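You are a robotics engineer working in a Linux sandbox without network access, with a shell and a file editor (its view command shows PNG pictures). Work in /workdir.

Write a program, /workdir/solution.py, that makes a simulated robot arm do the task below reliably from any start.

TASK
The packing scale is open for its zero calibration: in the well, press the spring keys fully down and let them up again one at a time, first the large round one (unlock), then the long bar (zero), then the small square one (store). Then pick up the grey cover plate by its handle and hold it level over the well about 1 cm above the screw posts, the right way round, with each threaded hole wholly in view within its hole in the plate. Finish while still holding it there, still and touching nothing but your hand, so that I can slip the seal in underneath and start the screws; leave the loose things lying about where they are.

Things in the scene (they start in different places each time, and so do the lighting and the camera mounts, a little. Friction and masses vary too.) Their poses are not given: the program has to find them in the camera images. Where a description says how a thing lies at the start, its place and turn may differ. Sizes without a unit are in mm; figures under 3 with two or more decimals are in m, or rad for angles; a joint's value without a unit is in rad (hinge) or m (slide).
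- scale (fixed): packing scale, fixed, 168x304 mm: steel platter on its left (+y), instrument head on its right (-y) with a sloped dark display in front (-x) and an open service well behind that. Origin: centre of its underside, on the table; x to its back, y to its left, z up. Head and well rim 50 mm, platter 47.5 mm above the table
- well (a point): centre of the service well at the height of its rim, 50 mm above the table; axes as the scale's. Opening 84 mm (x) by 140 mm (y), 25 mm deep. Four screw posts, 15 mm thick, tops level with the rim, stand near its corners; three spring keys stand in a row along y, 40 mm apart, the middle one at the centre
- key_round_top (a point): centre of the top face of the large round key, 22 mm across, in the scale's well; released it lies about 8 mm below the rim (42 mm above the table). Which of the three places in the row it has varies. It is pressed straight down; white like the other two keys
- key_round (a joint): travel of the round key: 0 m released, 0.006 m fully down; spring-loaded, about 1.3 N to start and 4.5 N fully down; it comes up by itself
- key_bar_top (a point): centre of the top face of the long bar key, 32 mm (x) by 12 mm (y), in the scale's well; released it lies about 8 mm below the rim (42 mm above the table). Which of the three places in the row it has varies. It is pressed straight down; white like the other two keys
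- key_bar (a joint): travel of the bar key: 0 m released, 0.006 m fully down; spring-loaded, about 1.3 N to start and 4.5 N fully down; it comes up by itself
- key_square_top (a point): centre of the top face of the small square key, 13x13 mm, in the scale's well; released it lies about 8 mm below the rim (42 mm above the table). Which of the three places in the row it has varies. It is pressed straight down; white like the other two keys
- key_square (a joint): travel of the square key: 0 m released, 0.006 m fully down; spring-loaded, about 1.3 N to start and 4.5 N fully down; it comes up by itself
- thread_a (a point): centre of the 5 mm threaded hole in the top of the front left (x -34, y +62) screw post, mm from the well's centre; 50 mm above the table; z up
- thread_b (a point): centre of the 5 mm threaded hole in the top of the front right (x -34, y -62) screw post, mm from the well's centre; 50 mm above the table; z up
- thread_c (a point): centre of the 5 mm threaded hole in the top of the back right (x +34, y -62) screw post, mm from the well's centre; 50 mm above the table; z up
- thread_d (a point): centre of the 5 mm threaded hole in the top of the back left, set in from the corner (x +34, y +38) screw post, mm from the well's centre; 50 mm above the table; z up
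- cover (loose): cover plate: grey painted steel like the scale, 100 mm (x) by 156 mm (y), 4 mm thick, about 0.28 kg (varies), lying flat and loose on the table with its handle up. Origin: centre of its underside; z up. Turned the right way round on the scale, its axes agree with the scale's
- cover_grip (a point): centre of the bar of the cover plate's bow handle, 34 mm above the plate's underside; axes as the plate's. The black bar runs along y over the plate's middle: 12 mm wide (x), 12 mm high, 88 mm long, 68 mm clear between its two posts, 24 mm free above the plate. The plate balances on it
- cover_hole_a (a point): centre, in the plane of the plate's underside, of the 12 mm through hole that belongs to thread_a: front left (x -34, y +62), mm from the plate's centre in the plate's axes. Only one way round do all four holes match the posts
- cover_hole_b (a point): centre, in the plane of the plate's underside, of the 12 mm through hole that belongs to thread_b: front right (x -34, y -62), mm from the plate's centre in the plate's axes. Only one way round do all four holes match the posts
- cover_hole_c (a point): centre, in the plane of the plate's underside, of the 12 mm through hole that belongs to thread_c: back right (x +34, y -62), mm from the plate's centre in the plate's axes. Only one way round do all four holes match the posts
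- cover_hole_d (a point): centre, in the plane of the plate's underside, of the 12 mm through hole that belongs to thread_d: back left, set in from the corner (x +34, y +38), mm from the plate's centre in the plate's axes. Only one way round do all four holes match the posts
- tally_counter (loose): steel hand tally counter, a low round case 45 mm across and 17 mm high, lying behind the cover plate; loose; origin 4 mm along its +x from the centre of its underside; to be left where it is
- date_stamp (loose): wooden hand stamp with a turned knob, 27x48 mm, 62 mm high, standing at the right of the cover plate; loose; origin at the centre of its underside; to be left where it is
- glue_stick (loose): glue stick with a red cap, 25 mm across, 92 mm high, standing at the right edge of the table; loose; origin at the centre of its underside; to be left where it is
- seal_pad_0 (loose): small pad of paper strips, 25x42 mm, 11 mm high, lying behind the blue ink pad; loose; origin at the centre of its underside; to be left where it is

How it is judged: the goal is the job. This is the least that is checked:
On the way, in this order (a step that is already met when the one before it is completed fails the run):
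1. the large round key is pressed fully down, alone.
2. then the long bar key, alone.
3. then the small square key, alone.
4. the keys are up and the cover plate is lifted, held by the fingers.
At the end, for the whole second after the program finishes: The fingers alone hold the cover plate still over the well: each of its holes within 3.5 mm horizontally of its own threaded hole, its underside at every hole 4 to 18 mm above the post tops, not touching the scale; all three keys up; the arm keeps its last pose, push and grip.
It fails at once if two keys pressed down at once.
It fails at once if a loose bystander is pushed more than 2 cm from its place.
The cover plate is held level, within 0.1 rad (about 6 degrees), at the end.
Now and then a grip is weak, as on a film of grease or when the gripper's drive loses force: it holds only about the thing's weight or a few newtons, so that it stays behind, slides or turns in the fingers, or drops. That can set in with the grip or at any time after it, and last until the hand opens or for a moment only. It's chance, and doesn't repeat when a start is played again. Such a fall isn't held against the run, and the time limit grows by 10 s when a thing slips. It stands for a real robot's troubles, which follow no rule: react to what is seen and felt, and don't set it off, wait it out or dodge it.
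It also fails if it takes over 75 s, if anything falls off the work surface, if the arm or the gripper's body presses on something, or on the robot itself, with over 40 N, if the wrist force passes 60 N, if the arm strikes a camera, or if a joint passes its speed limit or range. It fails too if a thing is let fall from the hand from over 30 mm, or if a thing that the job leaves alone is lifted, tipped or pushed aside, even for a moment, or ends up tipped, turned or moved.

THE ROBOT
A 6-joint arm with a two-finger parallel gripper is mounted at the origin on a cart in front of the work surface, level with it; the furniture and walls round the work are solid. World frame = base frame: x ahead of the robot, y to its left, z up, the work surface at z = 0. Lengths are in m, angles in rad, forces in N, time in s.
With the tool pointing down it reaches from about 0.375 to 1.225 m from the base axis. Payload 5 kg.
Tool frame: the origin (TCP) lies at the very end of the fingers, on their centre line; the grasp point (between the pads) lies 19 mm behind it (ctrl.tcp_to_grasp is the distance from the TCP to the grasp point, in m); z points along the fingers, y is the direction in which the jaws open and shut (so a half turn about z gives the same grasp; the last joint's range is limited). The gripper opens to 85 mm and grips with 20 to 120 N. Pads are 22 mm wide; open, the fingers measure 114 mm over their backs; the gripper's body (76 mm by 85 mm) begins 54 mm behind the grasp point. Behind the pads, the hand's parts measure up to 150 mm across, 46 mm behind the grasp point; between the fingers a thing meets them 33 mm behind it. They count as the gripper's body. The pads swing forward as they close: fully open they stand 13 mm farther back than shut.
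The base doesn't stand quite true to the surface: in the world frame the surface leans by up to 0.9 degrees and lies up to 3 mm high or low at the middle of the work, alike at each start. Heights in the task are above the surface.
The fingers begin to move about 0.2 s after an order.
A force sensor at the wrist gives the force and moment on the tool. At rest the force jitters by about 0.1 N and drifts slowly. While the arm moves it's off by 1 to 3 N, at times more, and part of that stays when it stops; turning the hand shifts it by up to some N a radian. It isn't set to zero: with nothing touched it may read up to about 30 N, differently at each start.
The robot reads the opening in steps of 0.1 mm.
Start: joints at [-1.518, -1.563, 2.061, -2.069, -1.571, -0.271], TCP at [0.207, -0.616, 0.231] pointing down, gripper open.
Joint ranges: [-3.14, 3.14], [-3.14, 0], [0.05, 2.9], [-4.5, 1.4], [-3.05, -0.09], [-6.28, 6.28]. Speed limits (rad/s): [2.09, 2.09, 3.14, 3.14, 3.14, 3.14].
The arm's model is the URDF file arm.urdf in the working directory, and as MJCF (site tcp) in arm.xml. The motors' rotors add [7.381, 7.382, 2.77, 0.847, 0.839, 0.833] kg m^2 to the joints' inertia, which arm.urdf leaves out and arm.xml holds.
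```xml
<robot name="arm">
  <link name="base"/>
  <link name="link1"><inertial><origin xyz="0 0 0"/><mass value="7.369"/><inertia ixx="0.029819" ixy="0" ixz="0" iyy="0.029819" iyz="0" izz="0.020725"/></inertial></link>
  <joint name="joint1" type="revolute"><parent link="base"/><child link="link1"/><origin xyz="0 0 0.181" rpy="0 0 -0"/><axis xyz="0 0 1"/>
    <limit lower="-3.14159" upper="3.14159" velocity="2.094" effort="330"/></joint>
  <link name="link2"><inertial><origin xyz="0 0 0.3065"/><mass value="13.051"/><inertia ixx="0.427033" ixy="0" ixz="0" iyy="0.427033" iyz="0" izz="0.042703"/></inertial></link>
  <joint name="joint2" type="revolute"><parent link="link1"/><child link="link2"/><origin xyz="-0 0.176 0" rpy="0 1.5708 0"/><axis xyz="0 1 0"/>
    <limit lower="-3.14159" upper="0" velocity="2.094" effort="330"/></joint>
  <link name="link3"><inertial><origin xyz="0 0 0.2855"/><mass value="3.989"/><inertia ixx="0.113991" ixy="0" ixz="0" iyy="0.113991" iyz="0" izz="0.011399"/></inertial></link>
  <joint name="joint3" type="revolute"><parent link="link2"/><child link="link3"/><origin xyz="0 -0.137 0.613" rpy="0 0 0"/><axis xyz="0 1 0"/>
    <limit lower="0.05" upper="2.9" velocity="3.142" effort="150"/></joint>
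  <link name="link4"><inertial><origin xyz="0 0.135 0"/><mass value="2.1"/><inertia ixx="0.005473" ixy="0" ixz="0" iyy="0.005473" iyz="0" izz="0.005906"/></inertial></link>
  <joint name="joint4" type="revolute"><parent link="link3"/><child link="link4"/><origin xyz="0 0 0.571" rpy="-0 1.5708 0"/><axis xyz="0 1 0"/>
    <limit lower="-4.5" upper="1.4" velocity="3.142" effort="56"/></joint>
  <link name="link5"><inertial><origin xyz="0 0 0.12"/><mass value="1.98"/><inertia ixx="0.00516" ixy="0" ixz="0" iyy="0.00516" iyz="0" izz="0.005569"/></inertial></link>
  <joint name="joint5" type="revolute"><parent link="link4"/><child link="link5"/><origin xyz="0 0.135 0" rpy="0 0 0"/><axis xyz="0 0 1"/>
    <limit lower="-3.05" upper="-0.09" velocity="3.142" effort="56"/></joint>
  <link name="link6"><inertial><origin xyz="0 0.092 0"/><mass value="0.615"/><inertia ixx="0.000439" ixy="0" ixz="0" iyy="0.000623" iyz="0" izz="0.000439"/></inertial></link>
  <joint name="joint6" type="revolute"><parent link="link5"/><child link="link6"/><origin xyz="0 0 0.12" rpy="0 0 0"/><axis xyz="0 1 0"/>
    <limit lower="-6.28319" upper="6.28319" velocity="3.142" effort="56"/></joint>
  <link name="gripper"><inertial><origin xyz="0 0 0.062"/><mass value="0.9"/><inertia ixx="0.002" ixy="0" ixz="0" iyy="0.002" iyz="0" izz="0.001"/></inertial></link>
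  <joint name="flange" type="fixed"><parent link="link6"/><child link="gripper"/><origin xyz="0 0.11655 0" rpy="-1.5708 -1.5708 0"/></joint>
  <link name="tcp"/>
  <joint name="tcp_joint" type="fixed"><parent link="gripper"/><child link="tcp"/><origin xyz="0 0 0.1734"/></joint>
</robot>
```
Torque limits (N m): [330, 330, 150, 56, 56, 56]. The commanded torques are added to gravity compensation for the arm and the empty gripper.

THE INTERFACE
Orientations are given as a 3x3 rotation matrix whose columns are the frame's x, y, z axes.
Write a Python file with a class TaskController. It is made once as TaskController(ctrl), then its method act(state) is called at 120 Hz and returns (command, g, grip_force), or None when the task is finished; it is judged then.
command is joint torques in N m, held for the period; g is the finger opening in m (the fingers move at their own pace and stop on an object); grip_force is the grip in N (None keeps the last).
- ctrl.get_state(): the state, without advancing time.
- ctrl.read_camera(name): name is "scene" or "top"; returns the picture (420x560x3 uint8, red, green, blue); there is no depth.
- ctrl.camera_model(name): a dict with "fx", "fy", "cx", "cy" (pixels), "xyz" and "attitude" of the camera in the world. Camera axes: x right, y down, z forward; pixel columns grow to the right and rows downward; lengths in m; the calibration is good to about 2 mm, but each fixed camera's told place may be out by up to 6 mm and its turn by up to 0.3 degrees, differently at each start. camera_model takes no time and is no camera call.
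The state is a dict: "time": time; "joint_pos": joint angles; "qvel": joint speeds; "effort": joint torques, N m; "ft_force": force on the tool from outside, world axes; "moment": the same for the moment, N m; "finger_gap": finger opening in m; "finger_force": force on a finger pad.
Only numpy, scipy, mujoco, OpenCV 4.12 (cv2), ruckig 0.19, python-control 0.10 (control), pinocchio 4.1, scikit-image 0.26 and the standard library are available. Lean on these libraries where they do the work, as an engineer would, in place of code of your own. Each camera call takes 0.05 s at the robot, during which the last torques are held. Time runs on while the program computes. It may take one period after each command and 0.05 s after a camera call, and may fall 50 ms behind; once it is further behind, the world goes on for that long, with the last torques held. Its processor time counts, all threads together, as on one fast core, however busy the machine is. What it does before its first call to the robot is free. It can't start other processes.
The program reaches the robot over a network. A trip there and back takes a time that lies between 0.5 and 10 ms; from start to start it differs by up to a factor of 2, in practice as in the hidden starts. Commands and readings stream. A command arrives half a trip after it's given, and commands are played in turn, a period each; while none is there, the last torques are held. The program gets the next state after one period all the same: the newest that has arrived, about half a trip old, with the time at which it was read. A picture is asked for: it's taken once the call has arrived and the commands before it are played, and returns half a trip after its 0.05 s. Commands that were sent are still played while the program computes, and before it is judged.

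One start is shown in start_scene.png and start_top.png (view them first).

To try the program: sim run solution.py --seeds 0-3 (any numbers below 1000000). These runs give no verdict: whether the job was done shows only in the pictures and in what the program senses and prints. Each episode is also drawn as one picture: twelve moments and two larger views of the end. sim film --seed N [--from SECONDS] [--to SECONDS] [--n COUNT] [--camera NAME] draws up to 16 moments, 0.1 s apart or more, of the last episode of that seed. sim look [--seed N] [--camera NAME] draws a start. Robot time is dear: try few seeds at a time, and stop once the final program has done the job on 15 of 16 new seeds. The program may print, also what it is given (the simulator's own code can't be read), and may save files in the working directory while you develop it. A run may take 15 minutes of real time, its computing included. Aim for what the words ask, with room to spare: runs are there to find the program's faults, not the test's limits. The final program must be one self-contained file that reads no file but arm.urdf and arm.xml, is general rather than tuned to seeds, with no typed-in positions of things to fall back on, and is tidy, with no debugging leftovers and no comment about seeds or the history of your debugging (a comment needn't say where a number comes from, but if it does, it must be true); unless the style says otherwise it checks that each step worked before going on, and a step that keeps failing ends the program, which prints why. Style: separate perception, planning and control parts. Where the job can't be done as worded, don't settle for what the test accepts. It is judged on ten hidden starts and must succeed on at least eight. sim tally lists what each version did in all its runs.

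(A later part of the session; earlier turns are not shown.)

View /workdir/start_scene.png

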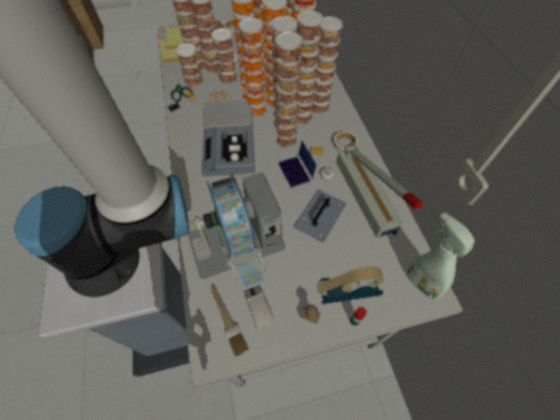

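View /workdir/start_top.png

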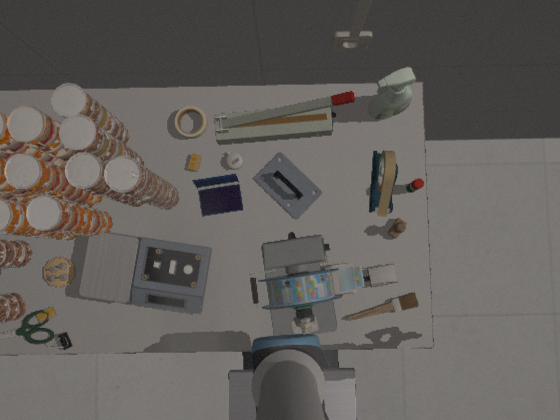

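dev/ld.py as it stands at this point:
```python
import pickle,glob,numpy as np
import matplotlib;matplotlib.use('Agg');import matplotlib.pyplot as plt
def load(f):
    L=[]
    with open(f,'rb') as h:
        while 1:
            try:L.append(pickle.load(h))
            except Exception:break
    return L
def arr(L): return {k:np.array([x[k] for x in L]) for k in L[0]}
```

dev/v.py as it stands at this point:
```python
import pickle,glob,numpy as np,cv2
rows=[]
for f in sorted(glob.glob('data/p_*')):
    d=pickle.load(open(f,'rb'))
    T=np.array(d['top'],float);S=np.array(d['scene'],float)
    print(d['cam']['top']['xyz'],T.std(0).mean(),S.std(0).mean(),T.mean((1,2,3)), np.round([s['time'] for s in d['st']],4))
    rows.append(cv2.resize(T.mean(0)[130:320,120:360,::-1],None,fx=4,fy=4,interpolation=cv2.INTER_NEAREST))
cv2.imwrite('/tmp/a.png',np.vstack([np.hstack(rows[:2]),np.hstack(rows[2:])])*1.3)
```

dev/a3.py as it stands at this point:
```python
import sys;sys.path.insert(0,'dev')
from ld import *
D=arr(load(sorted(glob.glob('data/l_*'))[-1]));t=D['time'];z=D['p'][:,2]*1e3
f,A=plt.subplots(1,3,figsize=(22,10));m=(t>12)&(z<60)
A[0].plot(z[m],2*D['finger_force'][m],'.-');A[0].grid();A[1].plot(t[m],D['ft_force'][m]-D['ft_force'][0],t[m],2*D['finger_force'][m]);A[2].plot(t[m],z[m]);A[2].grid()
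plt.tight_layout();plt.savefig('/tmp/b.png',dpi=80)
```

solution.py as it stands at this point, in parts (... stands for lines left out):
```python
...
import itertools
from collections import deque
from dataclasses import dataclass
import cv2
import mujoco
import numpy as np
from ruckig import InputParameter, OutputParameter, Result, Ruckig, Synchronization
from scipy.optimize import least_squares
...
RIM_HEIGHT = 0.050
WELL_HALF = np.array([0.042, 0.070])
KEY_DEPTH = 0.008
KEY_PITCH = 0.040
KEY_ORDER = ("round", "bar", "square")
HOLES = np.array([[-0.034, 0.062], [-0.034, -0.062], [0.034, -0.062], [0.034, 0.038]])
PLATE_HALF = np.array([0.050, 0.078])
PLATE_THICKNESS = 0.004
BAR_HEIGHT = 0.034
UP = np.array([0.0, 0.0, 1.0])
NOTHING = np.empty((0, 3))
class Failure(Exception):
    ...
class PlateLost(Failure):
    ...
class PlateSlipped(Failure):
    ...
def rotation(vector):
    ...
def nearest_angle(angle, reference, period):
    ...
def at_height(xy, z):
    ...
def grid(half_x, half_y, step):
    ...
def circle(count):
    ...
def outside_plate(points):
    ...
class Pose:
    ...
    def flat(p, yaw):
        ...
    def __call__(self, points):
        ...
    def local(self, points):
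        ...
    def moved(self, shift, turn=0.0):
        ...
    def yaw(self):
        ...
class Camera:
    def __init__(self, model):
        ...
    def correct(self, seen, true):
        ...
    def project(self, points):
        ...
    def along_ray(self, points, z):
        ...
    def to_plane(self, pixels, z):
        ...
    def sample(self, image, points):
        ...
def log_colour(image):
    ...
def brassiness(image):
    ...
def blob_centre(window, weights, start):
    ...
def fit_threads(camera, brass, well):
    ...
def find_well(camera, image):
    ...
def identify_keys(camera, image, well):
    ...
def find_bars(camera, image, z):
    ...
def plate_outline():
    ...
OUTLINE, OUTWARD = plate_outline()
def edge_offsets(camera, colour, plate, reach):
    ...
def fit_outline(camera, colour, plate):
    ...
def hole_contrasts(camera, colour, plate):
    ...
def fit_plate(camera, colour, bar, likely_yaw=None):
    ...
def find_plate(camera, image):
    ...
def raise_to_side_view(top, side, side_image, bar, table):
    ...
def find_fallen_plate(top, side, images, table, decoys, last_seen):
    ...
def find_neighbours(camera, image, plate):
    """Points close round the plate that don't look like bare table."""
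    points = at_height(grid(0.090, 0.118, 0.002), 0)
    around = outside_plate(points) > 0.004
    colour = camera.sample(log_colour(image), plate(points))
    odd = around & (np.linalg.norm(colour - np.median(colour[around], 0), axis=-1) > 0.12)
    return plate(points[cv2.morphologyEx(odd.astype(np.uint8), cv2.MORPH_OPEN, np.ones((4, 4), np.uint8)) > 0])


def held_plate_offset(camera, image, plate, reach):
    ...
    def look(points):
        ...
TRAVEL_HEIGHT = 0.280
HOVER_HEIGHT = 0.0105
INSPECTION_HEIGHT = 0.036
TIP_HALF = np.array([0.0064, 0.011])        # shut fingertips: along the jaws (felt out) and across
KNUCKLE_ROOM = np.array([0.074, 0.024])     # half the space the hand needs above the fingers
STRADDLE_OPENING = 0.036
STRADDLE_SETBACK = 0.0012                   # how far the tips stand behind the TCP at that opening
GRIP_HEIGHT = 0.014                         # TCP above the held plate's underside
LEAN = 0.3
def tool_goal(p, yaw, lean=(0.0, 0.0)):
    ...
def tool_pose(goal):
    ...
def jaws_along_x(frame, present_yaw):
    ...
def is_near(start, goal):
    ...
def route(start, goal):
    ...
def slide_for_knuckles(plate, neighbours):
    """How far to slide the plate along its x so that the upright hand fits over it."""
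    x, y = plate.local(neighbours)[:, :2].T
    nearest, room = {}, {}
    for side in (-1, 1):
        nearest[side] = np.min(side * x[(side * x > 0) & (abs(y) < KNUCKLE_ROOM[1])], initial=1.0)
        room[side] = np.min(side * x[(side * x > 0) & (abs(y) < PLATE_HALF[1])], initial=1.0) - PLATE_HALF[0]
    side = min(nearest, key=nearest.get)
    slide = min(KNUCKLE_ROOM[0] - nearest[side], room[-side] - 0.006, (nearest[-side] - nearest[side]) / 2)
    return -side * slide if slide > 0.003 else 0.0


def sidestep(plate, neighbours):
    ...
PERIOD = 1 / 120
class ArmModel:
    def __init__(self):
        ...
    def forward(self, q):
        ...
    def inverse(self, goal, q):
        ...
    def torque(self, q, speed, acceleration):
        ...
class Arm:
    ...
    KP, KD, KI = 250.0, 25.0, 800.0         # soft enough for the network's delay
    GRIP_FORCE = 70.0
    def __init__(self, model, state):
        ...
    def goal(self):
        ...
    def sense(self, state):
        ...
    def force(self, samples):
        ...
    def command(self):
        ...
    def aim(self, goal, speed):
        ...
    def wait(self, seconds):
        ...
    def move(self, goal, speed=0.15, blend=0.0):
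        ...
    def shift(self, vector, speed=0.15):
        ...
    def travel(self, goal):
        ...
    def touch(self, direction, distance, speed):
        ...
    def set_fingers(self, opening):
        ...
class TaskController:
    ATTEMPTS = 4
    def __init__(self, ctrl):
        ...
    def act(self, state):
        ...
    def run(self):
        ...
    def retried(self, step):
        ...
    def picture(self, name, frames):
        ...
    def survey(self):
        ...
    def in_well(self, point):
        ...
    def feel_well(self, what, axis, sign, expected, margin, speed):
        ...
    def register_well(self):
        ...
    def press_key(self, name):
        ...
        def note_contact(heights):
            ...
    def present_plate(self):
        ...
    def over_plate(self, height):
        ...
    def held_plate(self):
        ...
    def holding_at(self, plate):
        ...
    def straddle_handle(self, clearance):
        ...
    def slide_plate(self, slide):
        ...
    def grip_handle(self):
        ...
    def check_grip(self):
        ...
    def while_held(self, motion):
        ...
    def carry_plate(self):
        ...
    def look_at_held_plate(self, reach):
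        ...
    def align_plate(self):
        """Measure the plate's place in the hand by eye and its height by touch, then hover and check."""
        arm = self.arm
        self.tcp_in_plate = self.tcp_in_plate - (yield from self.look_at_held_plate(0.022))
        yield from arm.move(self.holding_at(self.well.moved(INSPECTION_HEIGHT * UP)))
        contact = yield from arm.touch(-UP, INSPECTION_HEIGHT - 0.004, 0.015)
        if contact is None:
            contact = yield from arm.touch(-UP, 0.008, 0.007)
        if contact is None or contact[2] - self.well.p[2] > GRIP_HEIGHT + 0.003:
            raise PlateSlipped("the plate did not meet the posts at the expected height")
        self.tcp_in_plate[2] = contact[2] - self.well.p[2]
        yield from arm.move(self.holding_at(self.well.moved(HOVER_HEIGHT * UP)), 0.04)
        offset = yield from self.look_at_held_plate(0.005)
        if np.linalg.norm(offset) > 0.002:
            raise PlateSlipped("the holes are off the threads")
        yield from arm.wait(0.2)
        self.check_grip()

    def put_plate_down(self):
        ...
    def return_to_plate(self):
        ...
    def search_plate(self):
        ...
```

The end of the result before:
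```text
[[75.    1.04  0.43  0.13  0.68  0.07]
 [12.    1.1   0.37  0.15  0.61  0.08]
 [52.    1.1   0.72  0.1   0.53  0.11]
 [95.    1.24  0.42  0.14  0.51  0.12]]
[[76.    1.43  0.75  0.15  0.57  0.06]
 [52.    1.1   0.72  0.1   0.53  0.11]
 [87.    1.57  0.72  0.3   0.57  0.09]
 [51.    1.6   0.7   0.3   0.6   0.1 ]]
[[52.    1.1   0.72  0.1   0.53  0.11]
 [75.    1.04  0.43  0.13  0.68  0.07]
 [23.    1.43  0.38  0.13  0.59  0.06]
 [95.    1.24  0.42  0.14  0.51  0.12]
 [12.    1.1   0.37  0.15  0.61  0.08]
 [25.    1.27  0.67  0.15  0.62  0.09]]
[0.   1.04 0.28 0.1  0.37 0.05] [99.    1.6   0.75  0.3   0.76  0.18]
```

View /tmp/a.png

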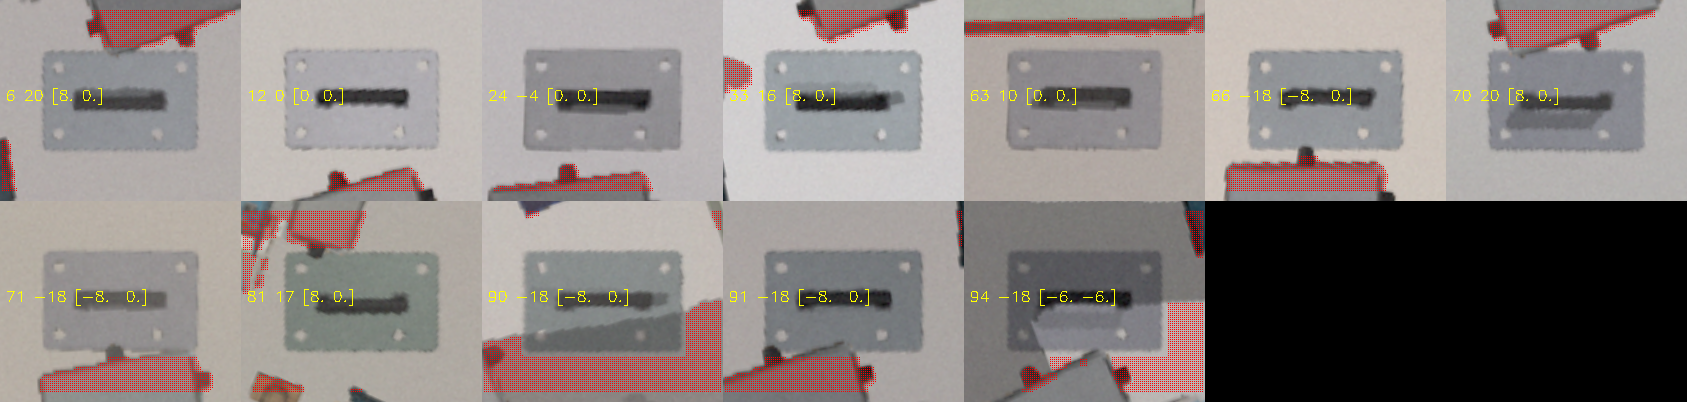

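```bash
cd /workdir; sed -i 's/np.ones((4, 4), np.uint8)/np.ones((3, 3), np.uint8)/' solution.py
cat > dev/wrap.py <<'E'

import pickle, time, os
_hpo = held_plate_offset
LOOKS = []
def held_plate_offset(camera, image, plate, reach):
    LOOKS.append(dict(image=image.astype(np.float16), plate=(plate.p, plate.R), reach=reach, cam=(camera.pose.p, camera.pose.R)))
    o = _hpo(camera, image, plate, reach)
    print('look', reach, (o[:2]*1e3).round(2))
    return o
_Base = TaskController
class TaskController(_Base):
    def __init__(s, ctrl):
        s.tag='%d_%d'%(time.time()*1000,os.getpid())
        s.f=open('/workdir/data/l_%s.pkl'%s.tag,'wb',buffering=0); s.pics=[]
        super().__init__(ctrl)
        s.models={k:ctrl.camera_model(k) for k in ('top','scene')}
        t=s.arm.touch
        def touch(*a):
            c=yield from t(*a)
            if c is not None: s.touches.append((round(s.arm.state['time'],1),round(float(c[2])*1e3,1)))
            return c
        s.touches=[]; s.arm.touch=touch
    def picture(s,name,n):
        I=yield from super().picture(name,n)
        s.pics.append((name,s.arm.state['time'],I.astype(np.float16)));return I
    def register_well(s):
        p=s.well.p
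        yield from super().register_well()
        print('tag',s.tag,'cam shift',((s.well.p-p)*1e3).round(1),'well',s.well.p.round(3),'plate',s.plate.p.round(3),round(s.plate.yaw,2),'slide',round(slide_for_knuckles(s.plate,s.neighbours),3))
    def act(s,st):
        c=super().act(st)
        s.f.write(pickle.dumps(dict(st,p=s.arm.pose.p,ref=s.arm.goal)))
        if c is None:
            print('touches',s.touches,'grip',None if s.tcp_in_plate is None else (s.tcp_in_plate*1e3).round(1))
            pickle.dump(dict(looks=LOOKS,pics=s.pics,cam=s.models,well=(s.well.p,s.well.R)),open('/workdir/data/r_%s.pkl'%s.tag,'wb'))
        return c
E
cat solution.py dev/wrap.py > dev/w.py; time sim run dev/w.py --seeds 0,91,22,82
```

```text
seed 0: ran (33.17 s)
  peaks (forces smoothed over 0.04 s; joint_speed as a share of its limit): {'wrist_N': 20.03, 'joint_speed': 0.49}
  printed:
    tag 1799219713828_2790 cam shift [-4.4 -1.8  2.7] well [0.424 0.231 0.053] plate [ 0.613 -0.046  0.003] -0.61 slide 0.0
    look 0.022 [0.21 1.79]
    look 0.005 [-0.02 -0.62]
    Done at 31.9 s: keys pressed, plate held over the posts.
    touches [(5.4, 52.7), (7.3, 49.2), (9.5, 49.3), (21.9, 5.7), (30.9, 67.0)] grip [-0.2 -1.8 14.2]
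seed 91: ran (40.62 s)
  peaks (forces smoothed over 0.04 s; joint_speed as a share of its limit): {'wrist_N': 19.08, 'joint_speed': 0.51}
  printed:
    tag 1799219713496_2791 cam shift [ 2.  -5.1  2.6] well [0.443 0.192 0.053] plate [ 0.533 -0.086  0.003] 2.99 slide -0.02
    Recovering at 25.5 s: the grip is weak.
    look 0.022 [0.11 0.66]
    look 0.005 [ 0.04 -0.46]
    Done at 39.3 s: keys pressed, plate held over the posts.
    touches [(5.3, 52.6), (7.1, 49.1), (9.1, 49.1), (24.2, 5.3), (27.8, 5.3), (38.4, 67.0)] grip [-0.1 -0.7 14.4]
seed 22: ran (34.09 s)
  peaks (forces smoothed over 0.04 s; joint_speed as a share of its limit): {'wrist_N': 19.82, 'joint_speed': 0.61}
  printed:
    tag 1799219713824_2789 cam shift [1.  0.9 2.6] well [0.435 0.193 0.053] plate [ 0.617 -0.031  0.003] -1.84 slide 0.0
    look 0.022 [-0.31  1.  ]
    look 0.005 [ 0.2  -0.75]
    Done at 32.8 s: keys pressed, plate held over the posts.
    touches [(5.3, 52.6), (7.4, 49.1), (9.4, 49.1), (22.0, 5.8), (31.8, 67.0)] grip [ 0.3 -1.  14.4]
seed 82: ran (32.82 s)
  peaks (forces smoothed over 0.04 s; joint_speed as a share of its limit): {'wrist_N': 15.73, 'joint_speed': 0.49}
  printed:
    tag 1799219713593_2793 cam shift [ 5.3 -1.5  2.9] well [0.464 0.292 0.053] plate [ 0.627 -0.071  0.003] 0.18 slide 0.0
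    look 0.022 [-0.    1.26]
    look 0.005 [ 0.03 -0.27]
    Done at 31.5 s: keys pressed, plate held over the posts.
    touches [(5.5, 52.9), (7.4, 49.4), (9.2, 49.4), (21.8, 5.7), (30.6, 67.5)] grip [ 0.  -1.3 14.6]
seed 0 drawn, picture: /workdir/pics/film_15_0.png
seed 22 drawn, picture: /workdir/pics/film_15_22.png
seed 82 drawn, picture: /workdir/pics/film_15_82.png
seed 91 drawn, picture: /workdir/pics/film_15_91.png
4 run

real	1m36.671s
user	0m0.041s
sys	0m0.000s
```

```bash
cd /workdir; cat > dev/ev.py <<'E'
import sys;sys.path.insert(0,'.');sys.path.insert(0,'dev')
from solution import *
from ld import *
n=int(sys.argv[1]);rows=[]
for f in sorted(glob.glob('data/r_*_*'))[-n:]:
    R=pickle.load(open(f,'rb'));c=Camera(R['cam']['top']);row=[]
    if len(R['looks'])<2: print(f,'no looks');continue
    well=Pose(*R['well']);first=R['pics'][0][2].astype('f')
    for k,L in enumerate(R['looks'][-2:]+R['looks'][-1:]):
        c.pose=Pose(*L['cam']);pl=Pose(*L['plate']);g=grid(.055,.03,.0003)+[0,-.055]
        im=c.sample(L['image'].astype('f'),pl(at_height(g,.002))) if k<2 else c.sample(first,well(at_height(g,0)))
        im=np.clip(im*150/np.median(c.sample(L['image'].astype('f'),pl(at_height(g,.002)))),0,255).astype('u1').copy()
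        for h in HOLES[1:3]: cv2.circle(im,(int((h[1]+.085)/.0003),int((h[0]+.055)/.0003)),20,(0,255,0),1)
        row.append(im)
    cv2.putText(row[0],f[-14:-4],(0,15),0,.5,(255,0,0),1);rows.append(np.hstack(row))
while len(rows)%3: rows.append(0*rows[0])
cv2.imwrite('/tmp/a.png',np.vstack([np.hstack(rows[k:k+3]) for k in range(0,len(rows),3)])[...,::-1])
E
python dev/ev.py 4
cat > dev/pl.py <<'E'
import sys;sys.path.insert(0,'dev')
from ld import *
D=arr(load('data/l_%s.pkl'%sys.argv[1]));t=D['time'];m=(t>float(sys.argv[2]))&(t<float(sys.argv[3]))
f,A=plt.subplots(4,1,figsize=(20,12))
A[0].plot(t[m],(D['ft_force']-D['ft_force'][0])[m]);A[0].set_ylim(-12,25);A[1].plot(t[m],D['finger_gap'][m]*1e3,t[m],D['finger_force'][m]);A[2].plot(t[m],D['p'][m,2]*1e3);A[2].set_ylim(0,120);A[3].plot(t[m],(D['p']-np.roll(D['ref'],1,0)[:,:3])[m]*1e3)
[a.grid() for a in A];plt.tight_layout();plt.savefig('/tmp/b.png',dpi=90)
E
python dev/pl.py 1799219713496_2791 9 41; sim film --seed 91 --from 19.5 --to 31 --n 12
```

View /tmp/a.png

View /tmp/b.png

View /workdir/pics/film_15_91.png

```text
picture: /workdir/pics/part_0_91.png
```

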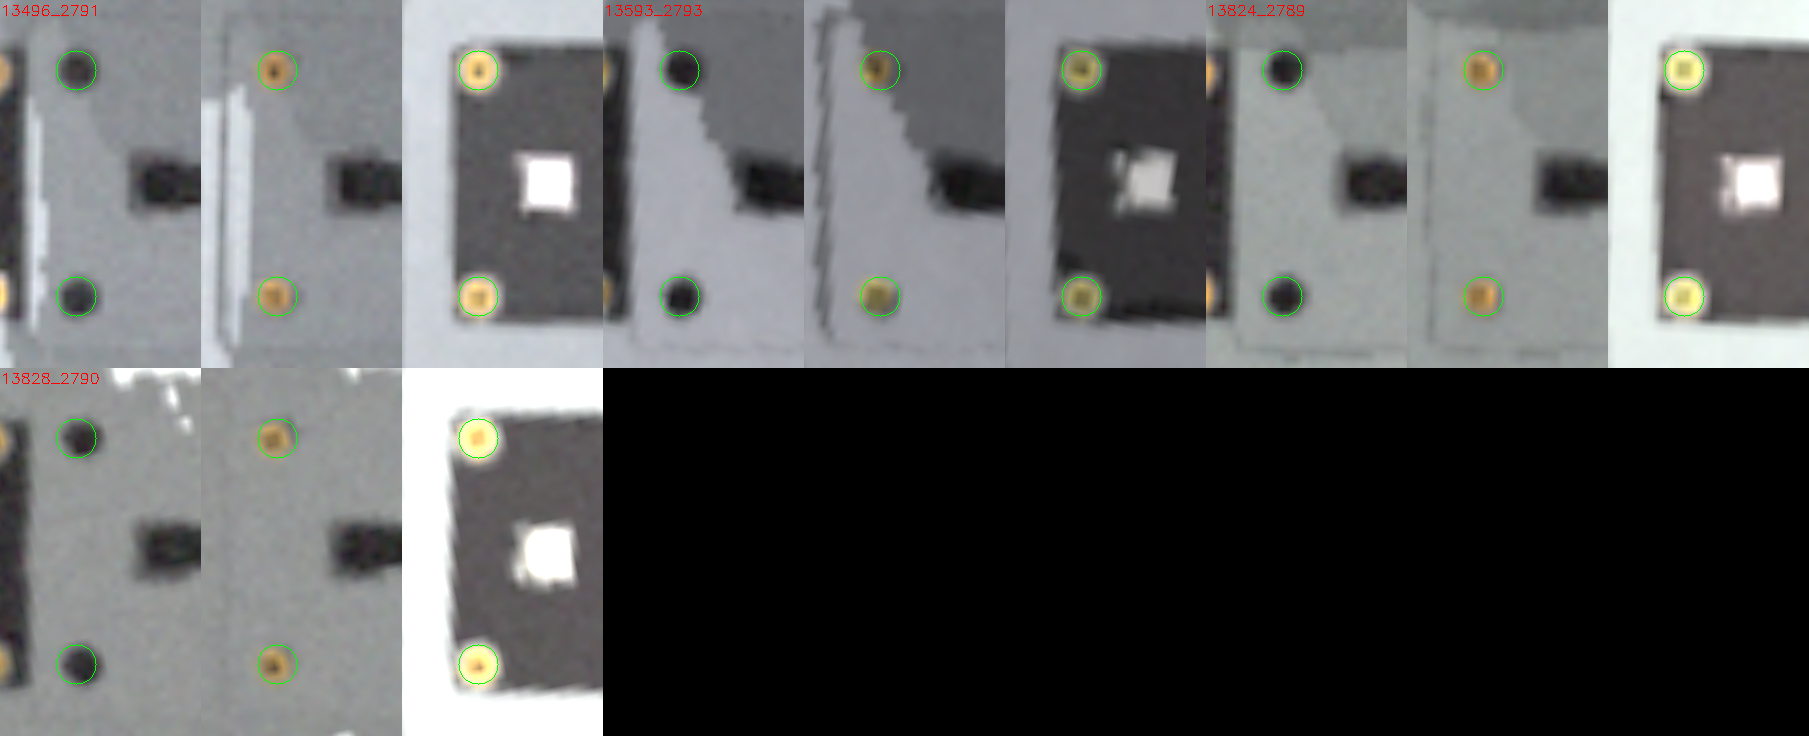

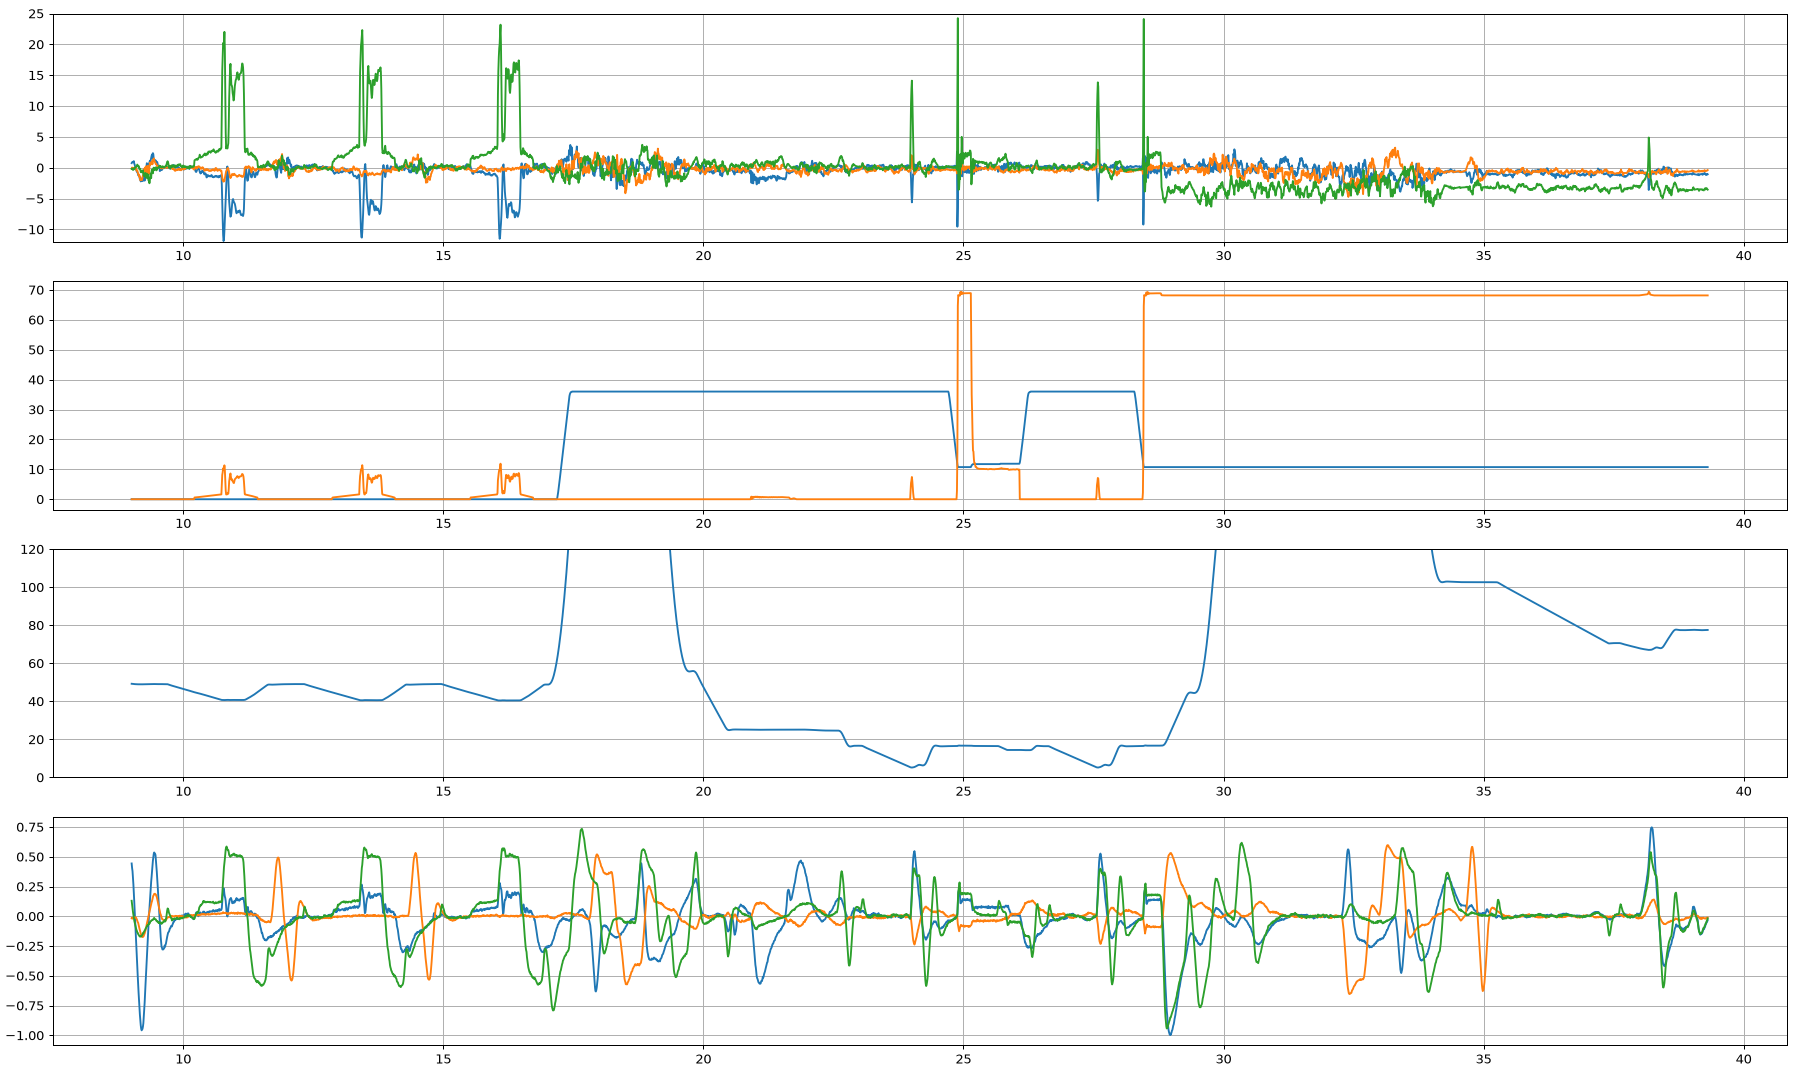

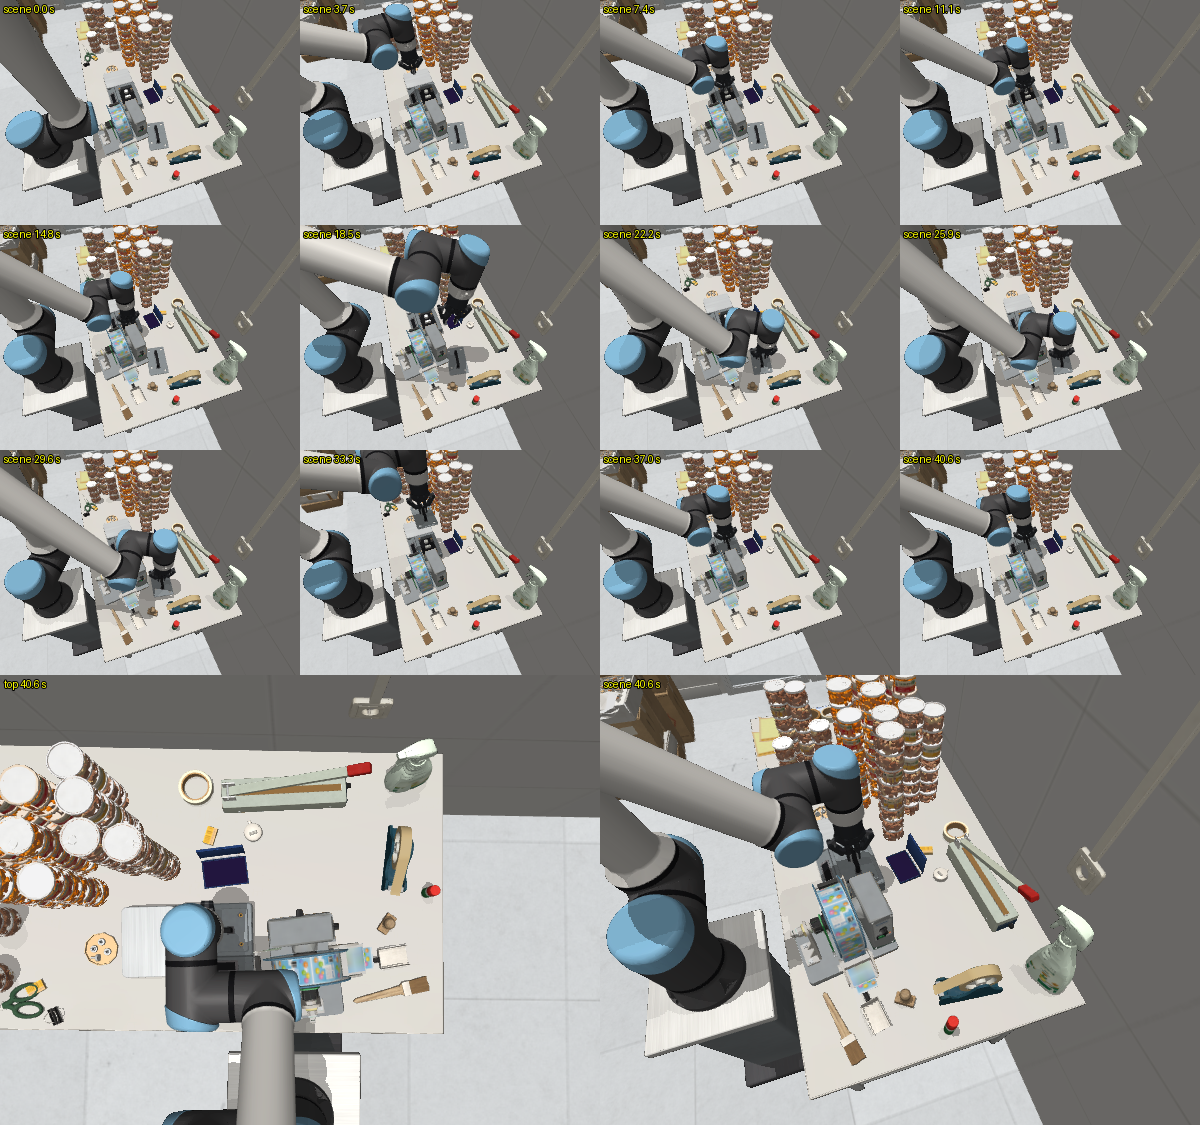

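```bash
cd /workdir; python - <<'E'
s=open('solution.py').read()
s=s.replace('''    """How far to slide the plate along its x so that the upright hand fits over it."""
''','''    """How far to slide the plate along its x so that the upright hand fits over it.

    Never towards the base: the hand would have to lean that way, which dips the arm's wrist.
    """
''')
s=s.replace('''    return -side * slide if slide > 0.003 else 0.0''','''    outward = -side * plate.R[:, 0] @ plate.p / np.linalg.norm(plate.p)
    return -side * slide if slide > 0.003 and outward > -0.4 else 0.0''')
s=s.replace('''(yield from self.look_at_held_plate(0.022))
''','''(yield from self.look_at_held_plate(0.022))
        self.check_grip()
''')
open('solution.py','w').write(s)
E
cat > dev/drop.py <<'E'

_B2=TaskController
class TaskController(_B2):
    n=0;go=None
    def act(s,st):
        c=super().act(st)
        if c is None: return c
        if s.go is None and s.tcp_in_plate is not None and s.plate is s.well and COND(s): s.go=st['time'];print('DROP',s.go,s.arm.pose.p.round(3))
        if s.go and st['time']<s.go+0.12: return c[0],0.03,c[2]
        return c
    def search_plate(s):
        yield from super().search_plate()
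        print('found',s.plate.p.round(3),round(s.plate.yaw,2),s.arm.state['time'])
E
(cat solution.py dev/wrap.py dev/drop.py; echo "COND=lambda s: s.arm.pose.p[2]<0.26 and s.arm.pose.p[1]>0.15") > dev/d.py; time sim run dev/d.py --seeds 71
```

```text
seed 71: ran (43.92 s)
  peaks (forces smoothed over 0.04 s; joint_speed as a share of its limit): {'wrist_N': 19.83, 'joint_speed': 0.51}
  printed:
    tag 1799219878320_2921 cam shift [ 3.6 -3.1  2.6] well [0.422 0.24  0.053] plate [ 0.543 -0.014  0.003] 3.09 slide -0.02
    DROP 30.475 [0.42  0.26  0.258]
    Recovering at 31.0 s: the plate left the fingers.
    look 0.022 [0.74 0.7 ]
    look 0.005 [ 0.31 -0.47]
    Done at 42.6 s: keys pressed, plate held over the posts.
    touches [(5.4, 52.6), (7.3, 49.2), (9.2, 49.2), (24.7, 5.6), (35.6, 55.8), (41.6, 67.0)] grip [-0.7 -0.7 14.4]
seed 71 drawn, picture: /workdir/pics/film_16_71.png
1 run

real	1m21.393s
user	0m0.041s
sys	0m0.008s
```

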